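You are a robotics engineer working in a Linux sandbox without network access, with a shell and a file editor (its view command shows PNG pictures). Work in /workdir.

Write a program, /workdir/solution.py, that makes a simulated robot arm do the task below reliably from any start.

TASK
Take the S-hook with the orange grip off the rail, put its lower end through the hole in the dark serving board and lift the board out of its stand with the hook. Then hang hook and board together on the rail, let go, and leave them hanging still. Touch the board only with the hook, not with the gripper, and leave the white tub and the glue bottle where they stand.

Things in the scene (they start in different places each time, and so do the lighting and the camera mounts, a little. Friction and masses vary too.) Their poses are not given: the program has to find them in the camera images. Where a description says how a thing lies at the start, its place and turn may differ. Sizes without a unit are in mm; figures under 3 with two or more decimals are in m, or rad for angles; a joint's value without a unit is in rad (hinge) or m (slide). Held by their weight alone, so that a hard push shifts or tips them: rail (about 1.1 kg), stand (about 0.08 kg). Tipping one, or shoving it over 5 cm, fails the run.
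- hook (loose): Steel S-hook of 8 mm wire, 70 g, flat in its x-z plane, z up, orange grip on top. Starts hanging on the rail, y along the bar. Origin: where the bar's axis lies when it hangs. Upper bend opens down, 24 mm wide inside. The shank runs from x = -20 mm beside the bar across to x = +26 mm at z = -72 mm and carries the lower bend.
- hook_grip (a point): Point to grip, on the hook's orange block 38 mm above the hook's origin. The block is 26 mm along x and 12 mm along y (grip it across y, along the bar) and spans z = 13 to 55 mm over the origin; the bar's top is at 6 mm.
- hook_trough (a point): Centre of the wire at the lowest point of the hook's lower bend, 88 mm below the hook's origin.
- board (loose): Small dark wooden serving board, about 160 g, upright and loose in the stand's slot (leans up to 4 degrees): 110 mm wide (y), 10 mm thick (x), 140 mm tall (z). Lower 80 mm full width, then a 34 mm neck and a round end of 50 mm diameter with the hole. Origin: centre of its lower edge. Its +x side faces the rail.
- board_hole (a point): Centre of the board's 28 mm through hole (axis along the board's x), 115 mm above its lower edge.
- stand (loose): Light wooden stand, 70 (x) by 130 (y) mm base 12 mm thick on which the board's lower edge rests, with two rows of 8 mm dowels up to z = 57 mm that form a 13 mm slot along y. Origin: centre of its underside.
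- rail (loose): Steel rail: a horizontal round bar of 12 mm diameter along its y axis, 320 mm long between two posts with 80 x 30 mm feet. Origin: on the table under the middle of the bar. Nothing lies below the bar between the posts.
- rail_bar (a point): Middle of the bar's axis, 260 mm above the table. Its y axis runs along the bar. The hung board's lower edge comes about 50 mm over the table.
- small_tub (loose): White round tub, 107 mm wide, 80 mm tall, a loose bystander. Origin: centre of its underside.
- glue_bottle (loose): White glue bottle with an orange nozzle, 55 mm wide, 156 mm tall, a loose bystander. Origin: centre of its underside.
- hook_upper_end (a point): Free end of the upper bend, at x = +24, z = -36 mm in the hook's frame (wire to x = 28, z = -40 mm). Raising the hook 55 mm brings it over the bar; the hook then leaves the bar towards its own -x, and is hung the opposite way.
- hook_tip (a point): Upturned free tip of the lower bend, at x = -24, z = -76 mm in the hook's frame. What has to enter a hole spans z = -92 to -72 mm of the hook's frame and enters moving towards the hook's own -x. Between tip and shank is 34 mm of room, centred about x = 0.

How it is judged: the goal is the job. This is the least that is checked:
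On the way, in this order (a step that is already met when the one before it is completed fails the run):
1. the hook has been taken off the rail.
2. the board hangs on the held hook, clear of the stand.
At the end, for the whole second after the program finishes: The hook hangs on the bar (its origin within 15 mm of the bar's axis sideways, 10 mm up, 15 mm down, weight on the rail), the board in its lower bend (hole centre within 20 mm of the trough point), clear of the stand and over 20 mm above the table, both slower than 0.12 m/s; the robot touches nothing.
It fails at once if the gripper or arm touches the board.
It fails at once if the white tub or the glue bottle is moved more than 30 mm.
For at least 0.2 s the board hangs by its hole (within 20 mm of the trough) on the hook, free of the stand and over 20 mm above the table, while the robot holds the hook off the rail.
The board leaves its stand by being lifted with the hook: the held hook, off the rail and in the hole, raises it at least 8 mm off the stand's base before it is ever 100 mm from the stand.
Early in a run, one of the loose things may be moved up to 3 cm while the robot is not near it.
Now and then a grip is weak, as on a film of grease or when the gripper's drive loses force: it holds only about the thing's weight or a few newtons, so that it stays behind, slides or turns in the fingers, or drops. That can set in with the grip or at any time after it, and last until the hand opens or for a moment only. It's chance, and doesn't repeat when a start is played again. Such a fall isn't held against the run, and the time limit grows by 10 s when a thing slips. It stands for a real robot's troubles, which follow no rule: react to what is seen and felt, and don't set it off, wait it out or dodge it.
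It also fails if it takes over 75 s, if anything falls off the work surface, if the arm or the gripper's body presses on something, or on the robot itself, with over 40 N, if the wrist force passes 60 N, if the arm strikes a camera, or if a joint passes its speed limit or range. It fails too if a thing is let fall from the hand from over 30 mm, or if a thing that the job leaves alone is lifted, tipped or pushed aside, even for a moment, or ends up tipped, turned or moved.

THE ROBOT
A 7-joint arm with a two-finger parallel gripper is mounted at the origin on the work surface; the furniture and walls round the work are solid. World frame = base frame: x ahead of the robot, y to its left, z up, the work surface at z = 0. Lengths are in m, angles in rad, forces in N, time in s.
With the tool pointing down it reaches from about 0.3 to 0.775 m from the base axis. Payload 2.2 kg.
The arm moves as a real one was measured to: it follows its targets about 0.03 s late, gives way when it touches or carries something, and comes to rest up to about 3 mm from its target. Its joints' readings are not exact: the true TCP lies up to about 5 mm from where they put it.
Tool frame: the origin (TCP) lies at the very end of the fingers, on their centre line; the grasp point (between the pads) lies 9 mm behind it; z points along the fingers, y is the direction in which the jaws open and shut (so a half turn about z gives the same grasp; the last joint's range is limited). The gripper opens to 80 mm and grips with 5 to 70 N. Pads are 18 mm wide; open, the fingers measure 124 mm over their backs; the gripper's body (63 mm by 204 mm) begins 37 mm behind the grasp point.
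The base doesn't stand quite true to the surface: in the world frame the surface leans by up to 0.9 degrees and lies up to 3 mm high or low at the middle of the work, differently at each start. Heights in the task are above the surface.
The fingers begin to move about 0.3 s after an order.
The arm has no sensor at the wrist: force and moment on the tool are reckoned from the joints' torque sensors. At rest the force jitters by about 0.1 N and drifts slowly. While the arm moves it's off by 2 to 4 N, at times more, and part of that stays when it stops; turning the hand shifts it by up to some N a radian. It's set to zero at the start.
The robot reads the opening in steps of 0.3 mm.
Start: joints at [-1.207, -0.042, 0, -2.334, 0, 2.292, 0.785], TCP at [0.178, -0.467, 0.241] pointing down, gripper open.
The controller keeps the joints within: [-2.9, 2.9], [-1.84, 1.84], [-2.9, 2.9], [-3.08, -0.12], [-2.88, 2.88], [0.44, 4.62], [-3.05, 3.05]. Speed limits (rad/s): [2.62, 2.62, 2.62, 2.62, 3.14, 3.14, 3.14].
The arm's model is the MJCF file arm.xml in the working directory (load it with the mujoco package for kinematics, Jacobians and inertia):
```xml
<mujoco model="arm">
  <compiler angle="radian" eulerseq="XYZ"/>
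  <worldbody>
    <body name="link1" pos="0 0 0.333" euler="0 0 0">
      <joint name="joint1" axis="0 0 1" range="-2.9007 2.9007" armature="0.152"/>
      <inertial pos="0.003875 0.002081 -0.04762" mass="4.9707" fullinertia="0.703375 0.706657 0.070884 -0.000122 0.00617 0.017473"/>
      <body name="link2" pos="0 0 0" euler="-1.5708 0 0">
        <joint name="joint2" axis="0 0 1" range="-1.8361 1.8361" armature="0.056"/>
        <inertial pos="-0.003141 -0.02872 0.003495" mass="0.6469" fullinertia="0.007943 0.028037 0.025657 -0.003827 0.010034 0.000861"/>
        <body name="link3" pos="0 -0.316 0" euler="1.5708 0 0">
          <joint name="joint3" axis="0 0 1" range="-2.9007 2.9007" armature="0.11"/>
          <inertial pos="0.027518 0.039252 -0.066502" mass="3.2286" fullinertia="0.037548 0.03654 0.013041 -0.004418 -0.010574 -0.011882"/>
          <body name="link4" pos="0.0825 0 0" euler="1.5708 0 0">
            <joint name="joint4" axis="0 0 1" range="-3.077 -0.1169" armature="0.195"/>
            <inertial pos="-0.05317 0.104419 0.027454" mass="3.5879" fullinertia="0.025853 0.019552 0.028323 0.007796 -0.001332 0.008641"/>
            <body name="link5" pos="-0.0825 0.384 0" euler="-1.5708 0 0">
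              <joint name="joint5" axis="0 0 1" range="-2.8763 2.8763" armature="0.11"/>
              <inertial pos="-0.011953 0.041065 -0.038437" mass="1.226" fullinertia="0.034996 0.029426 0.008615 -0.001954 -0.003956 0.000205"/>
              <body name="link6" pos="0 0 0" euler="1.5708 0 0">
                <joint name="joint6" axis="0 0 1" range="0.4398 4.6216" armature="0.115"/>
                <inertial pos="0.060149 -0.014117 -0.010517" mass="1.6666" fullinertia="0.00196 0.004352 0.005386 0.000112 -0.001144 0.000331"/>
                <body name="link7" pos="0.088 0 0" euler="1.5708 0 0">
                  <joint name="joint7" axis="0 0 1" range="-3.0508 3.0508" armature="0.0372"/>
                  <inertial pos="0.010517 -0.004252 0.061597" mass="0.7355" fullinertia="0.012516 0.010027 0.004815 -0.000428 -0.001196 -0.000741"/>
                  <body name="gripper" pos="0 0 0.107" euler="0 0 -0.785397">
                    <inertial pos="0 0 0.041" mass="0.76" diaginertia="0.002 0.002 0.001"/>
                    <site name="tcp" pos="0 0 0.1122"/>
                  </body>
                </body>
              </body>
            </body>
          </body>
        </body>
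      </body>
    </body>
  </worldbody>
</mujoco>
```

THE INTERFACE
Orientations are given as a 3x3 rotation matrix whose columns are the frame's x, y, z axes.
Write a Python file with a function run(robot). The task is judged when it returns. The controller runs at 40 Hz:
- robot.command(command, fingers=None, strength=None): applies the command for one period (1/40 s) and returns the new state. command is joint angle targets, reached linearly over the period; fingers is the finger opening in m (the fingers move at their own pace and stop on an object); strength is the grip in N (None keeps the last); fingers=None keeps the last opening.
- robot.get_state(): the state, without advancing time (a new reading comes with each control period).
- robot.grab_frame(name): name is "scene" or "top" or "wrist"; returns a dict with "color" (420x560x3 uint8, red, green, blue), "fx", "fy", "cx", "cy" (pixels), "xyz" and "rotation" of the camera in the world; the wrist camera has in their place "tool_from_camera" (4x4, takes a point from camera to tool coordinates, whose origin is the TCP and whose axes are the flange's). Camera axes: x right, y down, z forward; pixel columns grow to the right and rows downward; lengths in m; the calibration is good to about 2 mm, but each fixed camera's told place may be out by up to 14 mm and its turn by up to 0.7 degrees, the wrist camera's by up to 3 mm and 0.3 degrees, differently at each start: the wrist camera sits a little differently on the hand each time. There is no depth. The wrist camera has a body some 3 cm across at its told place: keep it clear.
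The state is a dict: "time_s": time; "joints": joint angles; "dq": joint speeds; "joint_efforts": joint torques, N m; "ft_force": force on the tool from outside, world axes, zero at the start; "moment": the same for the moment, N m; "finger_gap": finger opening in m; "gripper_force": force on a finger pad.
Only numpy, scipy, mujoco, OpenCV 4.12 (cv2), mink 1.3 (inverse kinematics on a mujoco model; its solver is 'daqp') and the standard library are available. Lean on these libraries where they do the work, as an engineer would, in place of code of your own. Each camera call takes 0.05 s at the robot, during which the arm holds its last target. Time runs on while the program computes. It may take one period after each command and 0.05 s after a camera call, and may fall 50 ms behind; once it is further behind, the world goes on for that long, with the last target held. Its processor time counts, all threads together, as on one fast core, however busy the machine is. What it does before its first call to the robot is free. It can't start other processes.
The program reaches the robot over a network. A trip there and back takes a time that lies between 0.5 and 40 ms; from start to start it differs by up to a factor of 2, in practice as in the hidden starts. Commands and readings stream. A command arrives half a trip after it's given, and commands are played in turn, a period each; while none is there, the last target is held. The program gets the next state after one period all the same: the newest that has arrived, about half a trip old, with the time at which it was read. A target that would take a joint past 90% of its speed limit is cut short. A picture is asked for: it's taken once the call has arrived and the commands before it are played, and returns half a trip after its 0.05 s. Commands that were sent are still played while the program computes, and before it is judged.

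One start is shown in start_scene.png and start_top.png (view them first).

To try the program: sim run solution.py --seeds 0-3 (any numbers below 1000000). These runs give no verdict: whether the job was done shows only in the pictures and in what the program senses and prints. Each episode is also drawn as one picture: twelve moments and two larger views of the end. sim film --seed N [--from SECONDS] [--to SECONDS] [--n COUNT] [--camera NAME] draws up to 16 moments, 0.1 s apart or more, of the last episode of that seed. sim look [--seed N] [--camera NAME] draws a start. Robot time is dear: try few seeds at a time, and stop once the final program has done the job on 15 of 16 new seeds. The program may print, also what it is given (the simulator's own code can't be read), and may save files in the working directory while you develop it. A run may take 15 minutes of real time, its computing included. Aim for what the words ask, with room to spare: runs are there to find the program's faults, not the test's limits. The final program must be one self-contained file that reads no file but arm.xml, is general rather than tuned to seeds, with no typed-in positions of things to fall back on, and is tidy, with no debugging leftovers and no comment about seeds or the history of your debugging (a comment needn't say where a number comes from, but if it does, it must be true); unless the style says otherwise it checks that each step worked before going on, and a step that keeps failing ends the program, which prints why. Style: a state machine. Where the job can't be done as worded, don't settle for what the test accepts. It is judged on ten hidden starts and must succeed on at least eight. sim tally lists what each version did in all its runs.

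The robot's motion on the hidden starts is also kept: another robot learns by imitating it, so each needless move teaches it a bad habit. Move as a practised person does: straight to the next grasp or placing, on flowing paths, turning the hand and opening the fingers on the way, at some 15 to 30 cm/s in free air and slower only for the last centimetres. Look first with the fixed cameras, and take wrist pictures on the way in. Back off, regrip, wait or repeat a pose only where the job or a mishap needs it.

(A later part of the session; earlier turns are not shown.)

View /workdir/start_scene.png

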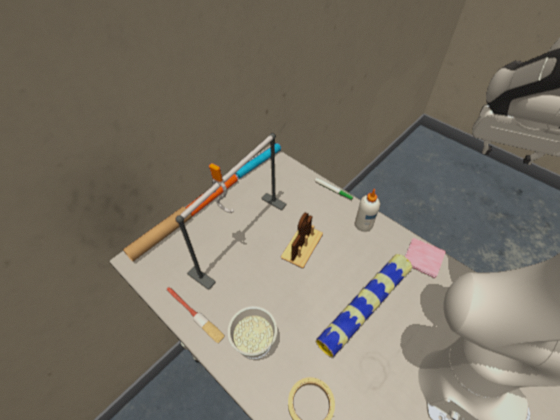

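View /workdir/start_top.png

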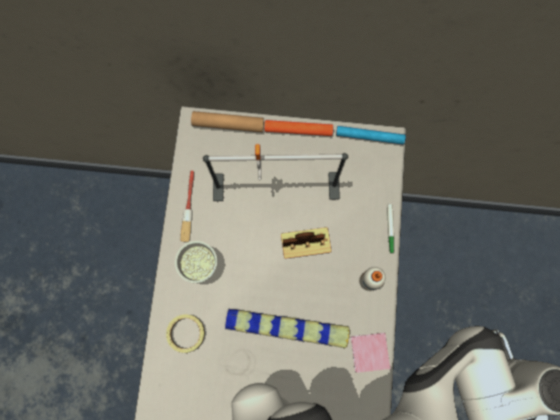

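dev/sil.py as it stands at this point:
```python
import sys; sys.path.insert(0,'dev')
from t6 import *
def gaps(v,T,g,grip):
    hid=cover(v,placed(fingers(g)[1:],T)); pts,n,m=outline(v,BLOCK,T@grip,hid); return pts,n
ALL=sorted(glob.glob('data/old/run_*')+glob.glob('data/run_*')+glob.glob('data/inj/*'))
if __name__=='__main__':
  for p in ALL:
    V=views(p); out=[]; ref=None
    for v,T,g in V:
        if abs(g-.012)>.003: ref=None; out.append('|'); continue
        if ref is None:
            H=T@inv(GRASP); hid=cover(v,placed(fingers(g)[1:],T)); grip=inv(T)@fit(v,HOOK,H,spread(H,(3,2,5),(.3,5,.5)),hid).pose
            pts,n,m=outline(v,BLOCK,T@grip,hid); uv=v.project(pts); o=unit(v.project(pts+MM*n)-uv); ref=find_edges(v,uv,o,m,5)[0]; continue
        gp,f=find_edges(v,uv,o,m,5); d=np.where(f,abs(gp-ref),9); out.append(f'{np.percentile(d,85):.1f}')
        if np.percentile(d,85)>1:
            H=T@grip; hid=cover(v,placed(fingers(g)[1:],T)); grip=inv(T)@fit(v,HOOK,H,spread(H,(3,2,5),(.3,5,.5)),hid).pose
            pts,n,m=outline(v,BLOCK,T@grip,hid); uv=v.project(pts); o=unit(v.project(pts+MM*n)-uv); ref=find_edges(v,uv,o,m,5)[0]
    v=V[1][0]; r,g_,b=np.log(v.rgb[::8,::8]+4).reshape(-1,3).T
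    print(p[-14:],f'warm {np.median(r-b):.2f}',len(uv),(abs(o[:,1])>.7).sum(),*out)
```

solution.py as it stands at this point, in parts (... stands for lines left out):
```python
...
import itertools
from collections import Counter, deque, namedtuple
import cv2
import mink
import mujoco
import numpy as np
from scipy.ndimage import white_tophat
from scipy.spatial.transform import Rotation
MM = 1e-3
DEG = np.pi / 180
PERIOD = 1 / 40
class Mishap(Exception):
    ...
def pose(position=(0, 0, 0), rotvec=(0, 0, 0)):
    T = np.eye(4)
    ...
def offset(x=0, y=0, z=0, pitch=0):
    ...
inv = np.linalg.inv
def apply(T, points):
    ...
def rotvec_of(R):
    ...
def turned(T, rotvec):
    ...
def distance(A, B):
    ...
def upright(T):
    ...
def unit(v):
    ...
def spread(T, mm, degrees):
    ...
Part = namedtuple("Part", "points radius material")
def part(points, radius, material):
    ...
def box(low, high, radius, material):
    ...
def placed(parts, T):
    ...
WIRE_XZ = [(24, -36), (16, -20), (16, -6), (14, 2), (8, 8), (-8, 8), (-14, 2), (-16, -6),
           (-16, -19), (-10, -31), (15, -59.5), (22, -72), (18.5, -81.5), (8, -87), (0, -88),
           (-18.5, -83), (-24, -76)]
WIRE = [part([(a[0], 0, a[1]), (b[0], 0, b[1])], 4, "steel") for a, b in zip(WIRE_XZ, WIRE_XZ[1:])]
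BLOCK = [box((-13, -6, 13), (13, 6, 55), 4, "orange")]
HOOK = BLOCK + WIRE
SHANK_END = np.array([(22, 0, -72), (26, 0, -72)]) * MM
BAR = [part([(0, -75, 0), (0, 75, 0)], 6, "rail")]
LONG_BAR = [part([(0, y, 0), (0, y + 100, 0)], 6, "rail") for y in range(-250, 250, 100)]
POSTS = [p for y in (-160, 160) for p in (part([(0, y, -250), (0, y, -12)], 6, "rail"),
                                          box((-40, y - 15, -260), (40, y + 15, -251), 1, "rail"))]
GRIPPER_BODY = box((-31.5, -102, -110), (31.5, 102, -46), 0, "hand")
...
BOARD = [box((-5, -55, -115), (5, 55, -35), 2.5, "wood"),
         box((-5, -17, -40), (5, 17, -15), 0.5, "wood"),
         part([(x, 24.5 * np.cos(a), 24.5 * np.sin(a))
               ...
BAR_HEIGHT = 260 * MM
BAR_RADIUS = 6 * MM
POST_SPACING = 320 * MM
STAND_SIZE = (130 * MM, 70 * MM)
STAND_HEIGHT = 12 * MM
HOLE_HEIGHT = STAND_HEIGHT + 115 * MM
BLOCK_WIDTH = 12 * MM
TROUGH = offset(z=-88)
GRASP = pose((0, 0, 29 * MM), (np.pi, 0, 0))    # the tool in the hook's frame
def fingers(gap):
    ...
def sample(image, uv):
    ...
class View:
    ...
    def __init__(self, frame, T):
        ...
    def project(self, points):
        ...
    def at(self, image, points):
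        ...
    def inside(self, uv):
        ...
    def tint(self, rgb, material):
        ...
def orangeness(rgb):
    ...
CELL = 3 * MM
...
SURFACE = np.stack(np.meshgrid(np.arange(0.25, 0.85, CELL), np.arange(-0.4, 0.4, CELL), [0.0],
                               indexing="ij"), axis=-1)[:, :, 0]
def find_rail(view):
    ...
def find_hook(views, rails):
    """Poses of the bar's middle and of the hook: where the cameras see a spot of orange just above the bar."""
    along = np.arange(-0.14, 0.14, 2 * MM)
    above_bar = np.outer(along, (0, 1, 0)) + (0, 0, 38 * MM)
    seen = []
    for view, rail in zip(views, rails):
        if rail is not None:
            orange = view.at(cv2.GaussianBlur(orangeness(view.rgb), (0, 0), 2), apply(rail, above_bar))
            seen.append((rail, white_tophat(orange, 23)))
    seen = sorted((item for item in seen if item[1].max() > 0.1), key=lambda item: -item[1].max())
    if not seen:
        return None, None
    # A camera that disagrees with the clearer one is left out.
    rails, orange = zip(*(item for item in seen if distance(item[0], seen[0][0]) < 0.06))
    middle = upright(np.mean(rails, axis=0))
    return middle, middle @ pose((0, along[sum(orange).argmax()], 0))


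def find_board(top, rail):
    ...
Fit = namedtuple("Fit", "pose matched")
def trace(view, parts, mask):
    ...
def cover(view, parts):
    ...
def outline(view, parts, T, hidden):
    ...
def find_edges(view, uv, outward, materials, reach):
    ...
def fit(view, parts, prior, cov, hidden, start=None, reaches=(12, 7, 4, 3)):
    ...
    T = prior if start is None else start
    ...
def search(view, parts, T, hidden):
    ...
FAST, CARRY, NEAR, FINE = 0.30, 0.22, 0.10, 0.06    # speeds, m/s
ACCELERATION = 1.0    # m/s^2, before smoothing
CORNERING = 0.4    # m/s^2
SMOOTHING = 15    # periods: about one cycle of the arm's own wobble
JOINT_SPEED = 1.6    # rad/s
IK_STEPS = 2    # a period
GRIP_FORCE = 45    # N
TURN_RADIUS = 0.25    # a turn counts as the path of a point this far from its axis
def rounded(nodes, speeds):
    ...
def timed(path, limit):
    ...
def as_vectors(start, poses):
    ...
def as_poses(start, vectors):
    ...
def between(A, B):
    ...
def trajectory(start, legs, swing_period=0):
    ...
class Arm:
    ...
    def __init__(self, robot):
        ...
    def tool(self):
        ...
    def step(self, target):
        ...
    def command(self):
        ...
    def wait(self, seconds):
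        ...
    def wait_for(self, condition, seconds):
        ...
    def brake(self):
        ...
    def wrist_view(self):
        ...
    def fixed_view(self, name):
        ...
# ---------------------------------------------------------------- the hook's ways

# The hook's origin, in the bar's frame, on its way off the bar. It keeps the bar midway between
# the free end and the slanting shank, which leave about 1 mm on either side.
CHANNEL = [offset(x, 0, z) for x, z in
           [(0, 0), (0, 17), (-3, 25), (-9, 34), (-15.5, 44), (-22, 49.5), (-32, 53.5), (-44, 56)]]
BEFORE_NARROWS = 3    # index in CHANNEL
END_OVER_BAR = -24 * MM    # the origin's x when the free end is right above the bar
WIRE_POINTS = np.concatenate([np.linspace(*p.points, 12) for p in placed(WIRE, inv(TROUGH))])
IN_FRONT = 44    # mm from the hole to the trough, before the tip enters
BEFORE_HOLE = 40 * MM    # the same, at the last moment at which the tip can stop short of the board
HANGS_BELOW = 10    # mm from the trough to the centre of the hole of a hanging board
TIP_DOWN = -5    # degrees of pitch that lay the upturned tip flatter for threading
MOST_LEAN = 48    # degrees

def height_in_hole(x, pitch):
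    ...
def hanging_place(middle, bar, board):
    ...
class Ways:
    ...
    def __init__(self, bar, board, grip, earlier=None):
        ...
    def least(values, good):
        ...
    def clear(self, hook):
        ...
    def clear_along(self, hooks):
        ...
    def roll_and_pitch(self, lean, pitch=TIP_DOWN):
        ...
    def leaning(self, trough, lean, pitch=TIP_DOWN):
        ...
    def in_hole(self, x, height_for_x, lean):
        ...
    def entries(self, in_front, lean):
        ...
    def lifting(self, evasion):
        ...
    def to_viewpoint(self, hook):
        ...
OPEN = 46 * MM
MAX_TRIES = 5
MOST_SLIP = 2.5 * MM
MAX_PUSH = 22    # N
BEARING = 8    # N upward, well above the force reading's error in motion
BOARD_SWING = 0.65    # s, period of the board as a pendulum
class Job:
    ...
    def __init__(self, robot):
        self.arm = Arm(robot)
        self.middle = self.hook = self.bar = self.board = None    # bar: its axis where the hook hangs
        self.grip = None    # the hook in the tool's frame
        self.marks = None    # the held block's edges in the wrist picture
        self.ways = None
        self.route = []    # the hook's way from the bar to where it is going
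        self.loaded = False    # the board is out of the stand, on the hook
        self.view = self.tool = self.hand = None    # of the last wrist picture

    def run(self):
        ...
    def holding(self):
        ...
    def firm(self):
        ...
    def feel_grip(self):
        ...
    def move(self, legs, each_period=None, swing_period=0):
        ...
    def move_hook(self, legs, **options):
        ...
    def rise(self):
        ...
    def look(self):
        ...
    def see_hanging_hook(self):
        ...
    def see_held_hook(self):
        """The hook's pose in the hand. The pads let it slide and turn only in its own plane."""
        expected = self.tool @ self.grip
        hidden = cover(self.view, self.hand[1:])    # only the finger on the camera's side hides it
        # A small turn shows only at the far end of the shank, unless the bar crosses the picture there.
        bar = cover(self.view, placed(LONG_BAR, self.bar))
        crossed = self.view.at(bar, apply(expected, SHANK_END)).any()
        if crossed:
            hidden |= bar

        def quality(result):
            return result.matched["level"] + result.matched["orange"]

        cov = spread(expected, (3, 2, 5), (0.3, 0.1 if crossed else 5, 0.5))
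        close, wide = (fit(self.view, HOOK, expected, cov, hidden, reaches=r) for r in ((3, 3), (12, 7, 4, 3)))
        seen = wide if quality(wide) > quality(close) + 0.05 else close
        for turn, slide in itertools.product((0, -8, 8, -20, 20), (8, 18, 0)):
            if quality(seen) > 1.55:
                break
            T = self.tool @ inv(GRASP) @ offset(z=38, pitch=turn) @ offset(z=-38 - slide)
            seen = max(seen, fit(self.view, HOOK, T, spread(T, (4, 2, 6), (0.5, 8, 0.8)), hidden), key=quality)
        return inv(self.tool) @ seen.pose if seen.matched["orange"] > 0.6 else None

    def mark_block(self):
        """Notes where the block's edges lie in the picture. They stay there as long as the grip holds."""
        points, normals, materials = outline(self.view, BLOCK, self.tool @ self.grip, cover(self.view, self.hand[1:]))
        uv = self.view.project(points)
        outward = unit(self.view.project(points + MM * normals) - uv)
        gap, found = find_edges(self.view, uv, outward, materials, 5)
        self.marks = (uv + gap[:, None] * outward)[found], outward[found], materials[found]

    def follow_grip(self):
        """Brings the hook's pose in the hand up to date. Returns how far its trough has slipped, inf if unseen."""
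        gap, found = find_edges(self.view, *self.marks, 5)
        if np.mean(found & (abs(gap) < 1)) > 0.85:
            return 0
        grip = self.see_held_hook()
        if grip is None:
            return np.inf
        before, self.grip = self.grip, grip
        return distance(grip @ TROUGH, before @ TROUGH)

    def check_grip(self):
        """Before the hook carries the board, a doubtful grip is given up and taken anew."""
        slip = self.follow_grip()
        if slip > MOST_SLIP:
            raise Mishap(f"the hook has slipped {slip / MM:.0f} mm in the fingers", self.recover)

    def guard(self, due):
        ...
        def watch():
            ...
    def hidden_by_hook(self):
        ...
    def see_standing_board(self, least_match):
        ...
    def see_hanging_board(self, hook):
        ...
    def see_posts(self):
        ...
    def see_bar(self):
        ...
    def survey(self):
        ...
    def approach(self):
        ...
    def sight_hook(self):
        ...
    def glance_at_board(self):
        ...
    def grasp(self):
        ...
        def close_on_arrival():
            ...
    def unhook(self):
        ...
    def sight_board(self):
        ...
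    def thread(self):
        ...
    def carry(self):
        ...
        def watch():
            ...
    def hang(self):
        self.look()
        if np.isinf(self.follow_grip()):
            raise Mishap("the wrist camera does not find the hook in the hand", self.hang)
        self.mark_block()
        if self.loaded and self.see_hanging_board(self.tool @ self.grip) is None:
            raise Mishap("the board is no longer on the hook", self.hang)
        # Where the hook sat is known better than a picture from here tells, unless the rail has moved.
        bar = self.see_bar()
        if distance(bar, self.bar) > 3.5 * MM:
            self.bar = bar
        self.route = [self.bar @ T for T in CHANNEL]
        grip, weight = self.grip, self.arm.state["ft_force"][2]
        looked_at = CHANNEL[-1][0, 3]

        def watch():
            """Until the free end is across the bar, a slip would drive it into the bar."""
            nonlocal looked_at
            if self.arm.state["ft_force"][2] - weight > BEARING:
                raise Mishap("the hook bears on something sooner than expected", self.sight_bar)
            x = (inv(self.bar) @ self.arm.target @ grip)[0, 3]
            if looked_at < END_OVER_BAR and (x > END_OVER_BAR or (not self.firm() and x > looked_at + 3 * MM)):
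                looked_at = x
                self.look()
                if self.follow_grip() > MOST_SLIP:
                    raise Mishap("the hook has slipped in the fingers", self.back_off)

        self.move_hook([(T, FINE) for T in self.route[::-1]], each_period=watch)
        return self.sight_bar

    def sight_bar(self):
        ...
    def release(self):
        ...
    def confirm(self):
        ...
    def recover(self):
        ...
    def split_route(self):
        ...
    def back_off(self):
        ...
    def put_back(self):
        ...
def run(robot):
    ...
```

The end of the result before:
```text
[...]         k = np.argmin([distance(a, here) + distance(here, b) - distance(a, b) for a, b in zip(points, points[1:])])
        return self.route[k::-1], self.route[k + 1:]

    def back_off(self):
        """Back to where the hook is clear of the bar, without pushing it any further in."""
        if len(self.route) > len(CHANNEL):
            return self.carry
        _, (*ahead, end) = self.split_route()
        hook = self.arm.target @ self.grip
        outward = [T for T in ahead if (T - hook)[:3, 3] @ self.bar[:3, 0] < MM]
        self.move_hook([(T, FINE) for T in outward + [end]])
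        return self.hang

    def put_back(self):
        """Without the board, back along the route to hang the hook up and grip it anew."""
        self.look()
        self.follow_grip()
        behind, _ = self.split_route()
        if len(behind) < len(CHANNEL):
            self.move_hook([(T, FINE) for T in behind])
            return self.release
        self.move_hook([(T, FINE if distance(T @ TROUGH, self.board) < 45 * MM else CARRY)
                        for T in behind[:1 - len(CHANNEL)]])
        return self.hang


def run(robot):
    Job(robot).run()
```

```bash
cd /workdir && python - <<'E'
s=open('/workdir/solution.py').read()
def rep(a,b,n=1):
    global s
    assert s.count(a)==n,(a,s.count(a)); s=s.replace(a,b)
rep('''        self.marks = None    # the held block's edges in the wrist picture
''','''        self.marks = self.marked_grip = None    # the held block's edges in the wrist picture, and the grip then
''')
rep('''materials[found]

''','''materials[found]
        self.marked_grip = self.grip

''')
rep('''        """Brings the hook's pose in the hand up to date. Returns how far its trough has slipped, inf if unseen."""
        gap, found = find_edges(self.view, *self.marks, 5)
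        if np.mean(found & (abs(gap) < 1)) > 0.85:
            return 0
        grip = self.see_held_hook()
        if grip is None:
            return np.inf
        before, self.grip = self.grip, grip
        return distance(grip @ TROUGH, before @ TROUGH)
''','''        """Brings the hook's pose in the hand up to date. Returns how far its trough has slipped, inf if unseen."""
        gap, found = find_edges(self.view, *self.marks, 5)
        unmoved = np.mean(found & (abs(gap) < 1)) > 0.85
        grip = self.marked_grip if unmoved else self.see_held_hook()
        if grip is None:
            return np.inf
        self.grip = grip
        return distance(grip @ TROUGH, self.marked_grip @ TROUGH)
''')
rep('''if seen.matched["orange"] > 0.6 else None''','''if seen.matched["orange"] > 0.5 else None''')
rep('''        grip, weight = self.grip, self.arm.state["ft_force"][2]
''','''        weight = self.arm.state["ft_force"][2]
''')
rep('''self.arm.target @ grip)[0, 3]''','''self.arm.target @ self.marked_grip)[0, 3]''')
rep('''                if self.follow_grip() > MOST_SLIP:
                    raise Mishap("the hook has slipped in the fingers", self.back_off)''','''                if self.follow_grip() > END_CLEARANCE:
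                    raise Mishap("the hook has slipped in the fingers", self.back_off)''')
rep('''above the bar
WIRE_POINTS''','''above the bar
END_CLEARANCE = 4.5 * MM    # between the two, there
WIRE_POINTS''')
rep('''        if slip > MOST_SLIP:
            raise Mishap(f"the hook has slipped {slip / MM:.0f} mm in the fingers", self.recover)''','''        if slip > MOST_SLIP:
            raise Mishap(f"the hook has slipped {slip / MM:.0f} mm in the fingers", self.recover)''')
open('/workdir/solution.py','w').write(s)
E
cat > dev/follow.py <<'E'
import sys; sys.path.insert(0,'dev')
from sil import *
for p in ALL:
    out=[]; j=None
    for v,T,g in views(p):
        if abs(g-.012)>.003: j=None; out.append('|'); continue
        new=j is None
        if new: j=Job.__new__(Job); j.bar=upright(T@inv(GRASP)); j.grip=inv(GRASP)
        j.view,j.tool=v,T; j.hand=placed(fingers(g),T)
        if new: j.grip=j.see_held_hook(); j.mark_block(); out.append(f'[{len(j.marks[0])}]')
        else: out.append(f'{j.follow_grip()*1e3:.1f}')
    print(p[-14:],*out)
E
python dev/follow.py; echo "hang 0.85 2 0.0125" > dev/inject.txt; sim run dev/rec.py --seeds 103; rm dev/inject.txt
```

```text
17006_1908.pkl | [39] 33.3 | [42] | [40] | [41] 0.0 0.0 0.0 0.0 0.0 0.0 | |
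17048_1941.pkl | [38] 0.0 | |
16004_1387.pkl | [40] 0.0 0.0 0.0 0.0 0.0 | |
16115_1472.pkl | [39] 0.0 0.0 0.0 0.0 0.0 | |
16118_1475.pkl | [38] 0.0 0.0 0.0 0.0 0.0 | |
16118_1478.pkl | [38] 0.0 0.0 0.0 0.0 0.0 | |
16121_1470.pkl | [38] 0.0 0.0 0.0 0.0 0.0 | |
16165_1505.pkl | [38] 0.0 0.0 0.0 0.0 0.0 | |
16171_1508.pkl | [39] 0.0 0.0 0.0 0.0 0.0 | |
16585_1642.pkl | [38] 0.0 0.0 0.0 0.0 0.0 | |
16587_1643.pkl | [39] 0.0 0.0 0.0 0.0 0.0 | |
16639_1693.pkl | [38] 0.0 0.9 1.5 1.7 1.8 | |
16710_1736.pkl | [39] 0.0 16.2 16.4 16.8 16.7 | [41] 0.0 0.0 0.0 0.0 0.0 | |
16772_1755.pkl | [38] 0.0 0.0 24.4 24.9 25.3 25.5 | [40] 0.0 0.0 0.0 0.0 0.0 | |
17165_2014.pkl | [39] 0.0 0.0 0.0 0.0 0.0 | |
17187_2015.pkl | [38] 0.0 | [40] 0.0 0.0 5.5 5.6 5.4 5.6 | [40] 0.0 0.0 0.0 0.0 0.0 | |
17377_2159.pkl | [38] 0.0 0.0 0.0 0.0 0.0 | |
17379_2160.pkl | [40] 0.0 0.0 0.0 0.0 0.0 | | |
17381_2158.pkl | [38] 0.0 0.0 0.0 0.0 0.0 | |
17457_2259.pkl | [40] 0.0 3.7 | [40] 0.0 0.0 0.0 0.0 0.0 0.0 | [40] 0.0 0.0 0.0 0.0 0.0 | |
18203_2896.pkl | [38] 0.0 0.0 0.0 0.0 0.0 0.0 | |
18506_3109.pkl | [40] 0.0 0.0
18615_3226.pkl | [40] 0.0 0.0 0.0 0.0 0.0 | |
18616_3225.pkl | [40] 0.0 0.0 0.0 0.0 0.0 | |
18942_3568.pkl | [40] 0.0 0.0 0.0 0.0 0.0 | |
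19182_3672.pkl | [40] 0.0 0.0 0.0 0.0 0.0 10.3 11.6 11.3 11.7 | |
19254_3717.pkl | [40] 0.0 4.2 4.5 4.7 4.9 4.7 11.1 11.1 11.5 | [42] 0.0 6.5 5.8 5.4 5.3 | [40] 0.0 0.0 0.0 0.0 0.0 0.0 0.0 0.0 0.0 0.0 | |
seed 103: ran (17.53 s, 0.44 s of it while the program computed)
  peaks (forces smoothed over 0.04 s; joint_speed as a share of its limit): {'wrist_N': 10.09, 'joint_speed': 0.33}
  printed:
    0.00 survey
    0.00 approach
    3.06 sight_hook
       3.11 see_hanging_hook [  6.4 -12.9  -3. ] [-0.3  2.3  0.6] {'level': 0.78, 'orange': 0.92, 'rail': 0.76, 'steel': 0.29} 2 0.024
       3.11 see_posts [  5.8 -16.2  -2.4] [-0.1 -1.   0.6] {'level': 0.87, 'rail': 0.91} 1 0.020
       3.11 see_standing_board [ -5.  -17.5  -3.2] [ 0.1 -0.1  0. ] {'level': 0.88, 'wood': 0.89} 1 0.016
    3.11 grasp
       4.78 see_held_hook [-1.3 -1.   0.1] [ 0.3 -0.6  0. ] {'level': 0.88, 'orange': 1.0, 'steel': 0.64} 2 0.028
       4.78 see_bar [ 0. -0. -0.] [ 0.   0.  -0.1] {'level': 0.69, 'rail': 0.67} 1 0.004
       4.78 see_standing_board None {'level': 0.58, 'wood': 0.45} 1 0.020
    4.78 unhook
    7.82 sight_board
       7.87 see_standing_board [-0.6  0.7  0.2] [-0.3 -0.3 -0.6] {'level': 0.86, 'wood': 0.87} 1 0.019
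    7.87 thread
       9.97 see_hanging_board [-1.8  0.  -9.7] [ 0.2 -1.3 -0.1] {'level': 0.89, 'wood': 0.92} 1 0.011
    9.97 carry
    12.67 hang
       12.72 see_hanging_board [-1.5 -0.  -9.3] [ 0.7  1.8 -0.3] {'level': 1.0, 'wood': 1.0} 1 0.012
       12.72 see_bar [ 1.5 -0.  -0. ] [ 0.  0. -0.] {'level': 0.63, 'rail': 0.61} 1 0.004
    14.2 s, hang: the hook bears on something sooner than expected
    14.37 sight_bar
       14.42 see_held_hook [ 1.2 -0.6 -6.6] [-0.3  0.1  0.1] {'level': 0.93, 'orange': 0.98, 'steel': 0.64} 2 0.034
       14.42 see_bar [0.3 0.  0. ] [ 0.  0. -0.] {'level': 0.65, 'rail': 0.63} 1 0.012
    14.42 release
    15.84 confirm
       15.90 see_hanging_hook [ 0.7 -1.4 -1. ] [-0.2 -0.8  0.1] {'level': 0.74, 'orange': 1.0, 'rail': 0.67, 'steel': 0.8} 2 0.050
       15.90 see_hanging_board [ 0.1 -0.2 -9.7] [ 0.1 -0.1 -0.8] {'level': 0.98, 'wood': 0.98} 1 0.020
       16.12 see_hanging_hook [ 0.6 -1.3 -0.5] [-0.  -0.7  0.1] {'level': 0.71, 'orange': 1.0, 'rail': 0.63, 'steel': 0.77} 2 0.029
       16.12 see_hanging_board [ 0.1 -0.2 -9.6] [ 0.3  0.  -0.8] {'level': 0.98, 'wood': 0.98} 1 0.012
    16.1 s: hook and board hang still on the rail
    /workdir/data/run_19505_3891.pkl
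seed 103 drawn, picture: /workdir/pics/film_65_103.png
1 run
```

```bash
cd /workdir && sed -i 's/^END_CLEARANCE = 4.5 \* MM    # between the two, there/END_CLEARANCE = 4.3 * MM    # the gap between the two at that point/' solution.py && awk 'length>120{print FNR": "length}' solution.py; python -m pyflakes solution.py; grep -n -i "seed\|debug\|todo" solution.py; sed -n '/^# -* the hook.s ways/,/^def height_in_hole/p' solution.py; cp solution.py dev/v4.py; sim run solution.py --seeds 200-203
```

```text
# ---------------------------------------------------------------- the hook's ways

# The hook's origin, in the bar's frame, on its way off the bar. It keeps the bar midway between
# the free end and the slanting shank, which leave about 1 mm on either side.
CHANNEL = [offset(x, 0, z) for x, z in
           [(0, 0), (0, 17), (-3, 25), (-9, 34), (-15.5, 44), (-22, 49.5), (-32, 53.5), (-44, 56)]]
BEFORE_NARROWS = 3    # index in CHANNEL
END_OVER_BAR = -24 * MM    # the origin's x when the free end is right above the bar
END_CLEARANCE = 4.3 * MM    # the gap between the two at that point
WIRE_POINTS = np.concatenate([np.linspace(*p.points, 12) for p in placed(WIRE, inv(TROUGH))])
IN_FRONT = 44    # mm from the hole to the trough, before the tip enters
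BEFORE_HOLE = 40 * MM    # the same, at the last moment at which the tip can stop short of the board
HANGS_BELOW = 10    # mm from the trough to the centre of the hole of a hanging board
TIP_DOWN = -5    # degrees of pitch that lay the upturned tip flatter for threading
MOST_LEAN = 48    # degrees


def height_in_hole(x, pitch):
seed 200: ran (17.81 s, 0.12 s of it while the program computed)
  peaks (forces smoothed over 0.04 s; joint_speed as a share of its limit): {'wrist_N': 2.65, 'joint_speed': 0.27}
  printed:
    16.5 s: hook and board hang still on the rail
seed 201: ran (17.7 s, 0.07 s of it while the program computed)
  peaks (forces smoothed over 0.04 s; joint_speed as a share of its limit): {'wrist_N': 3.01, 'joint_speed': 0.29}
  printed:
    16.4 s: hook and board hang still on the rail
seed 202: ran (17.55 s, 0.11 s of it while the program computed)
  peaks (forces smoothed over 0.04 s; joint_speed as a share of its limit): {'wrist_N': 3.03, 'joint_speed': 0.31}
  printed:
    16.2 s: hook and board hang still on the rail
seed 203: ran (19.8 s, 0.6 s of it while the program computed)
  peaks (forces smoothed over 0.04 s; joint_speed as a share of its limit): {'wrist_N': 2.86, 'joint_speed': 0.25}
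  printed:
    5.0 s, unhook: the grip has lost its force
    18.5 s: hook and board hang still on the rail
seed 200 drawn, picture: /workdir/pics/film_69_200.png
seed 201 drawn, picture: /workdir/pics/film_69_201.png
seed 202 drawn, picture: /workdir/pics/film_69_202.png
seed 203 drawn, picture: /workdir/pics/film_69_203.png
4 run
```

View /workdir/pics/film_69_200.png

View /workdir/pics/film_69_201.png

View /workdir/pics/film_69_202.png

View /workdir/pics/film_69_203.png

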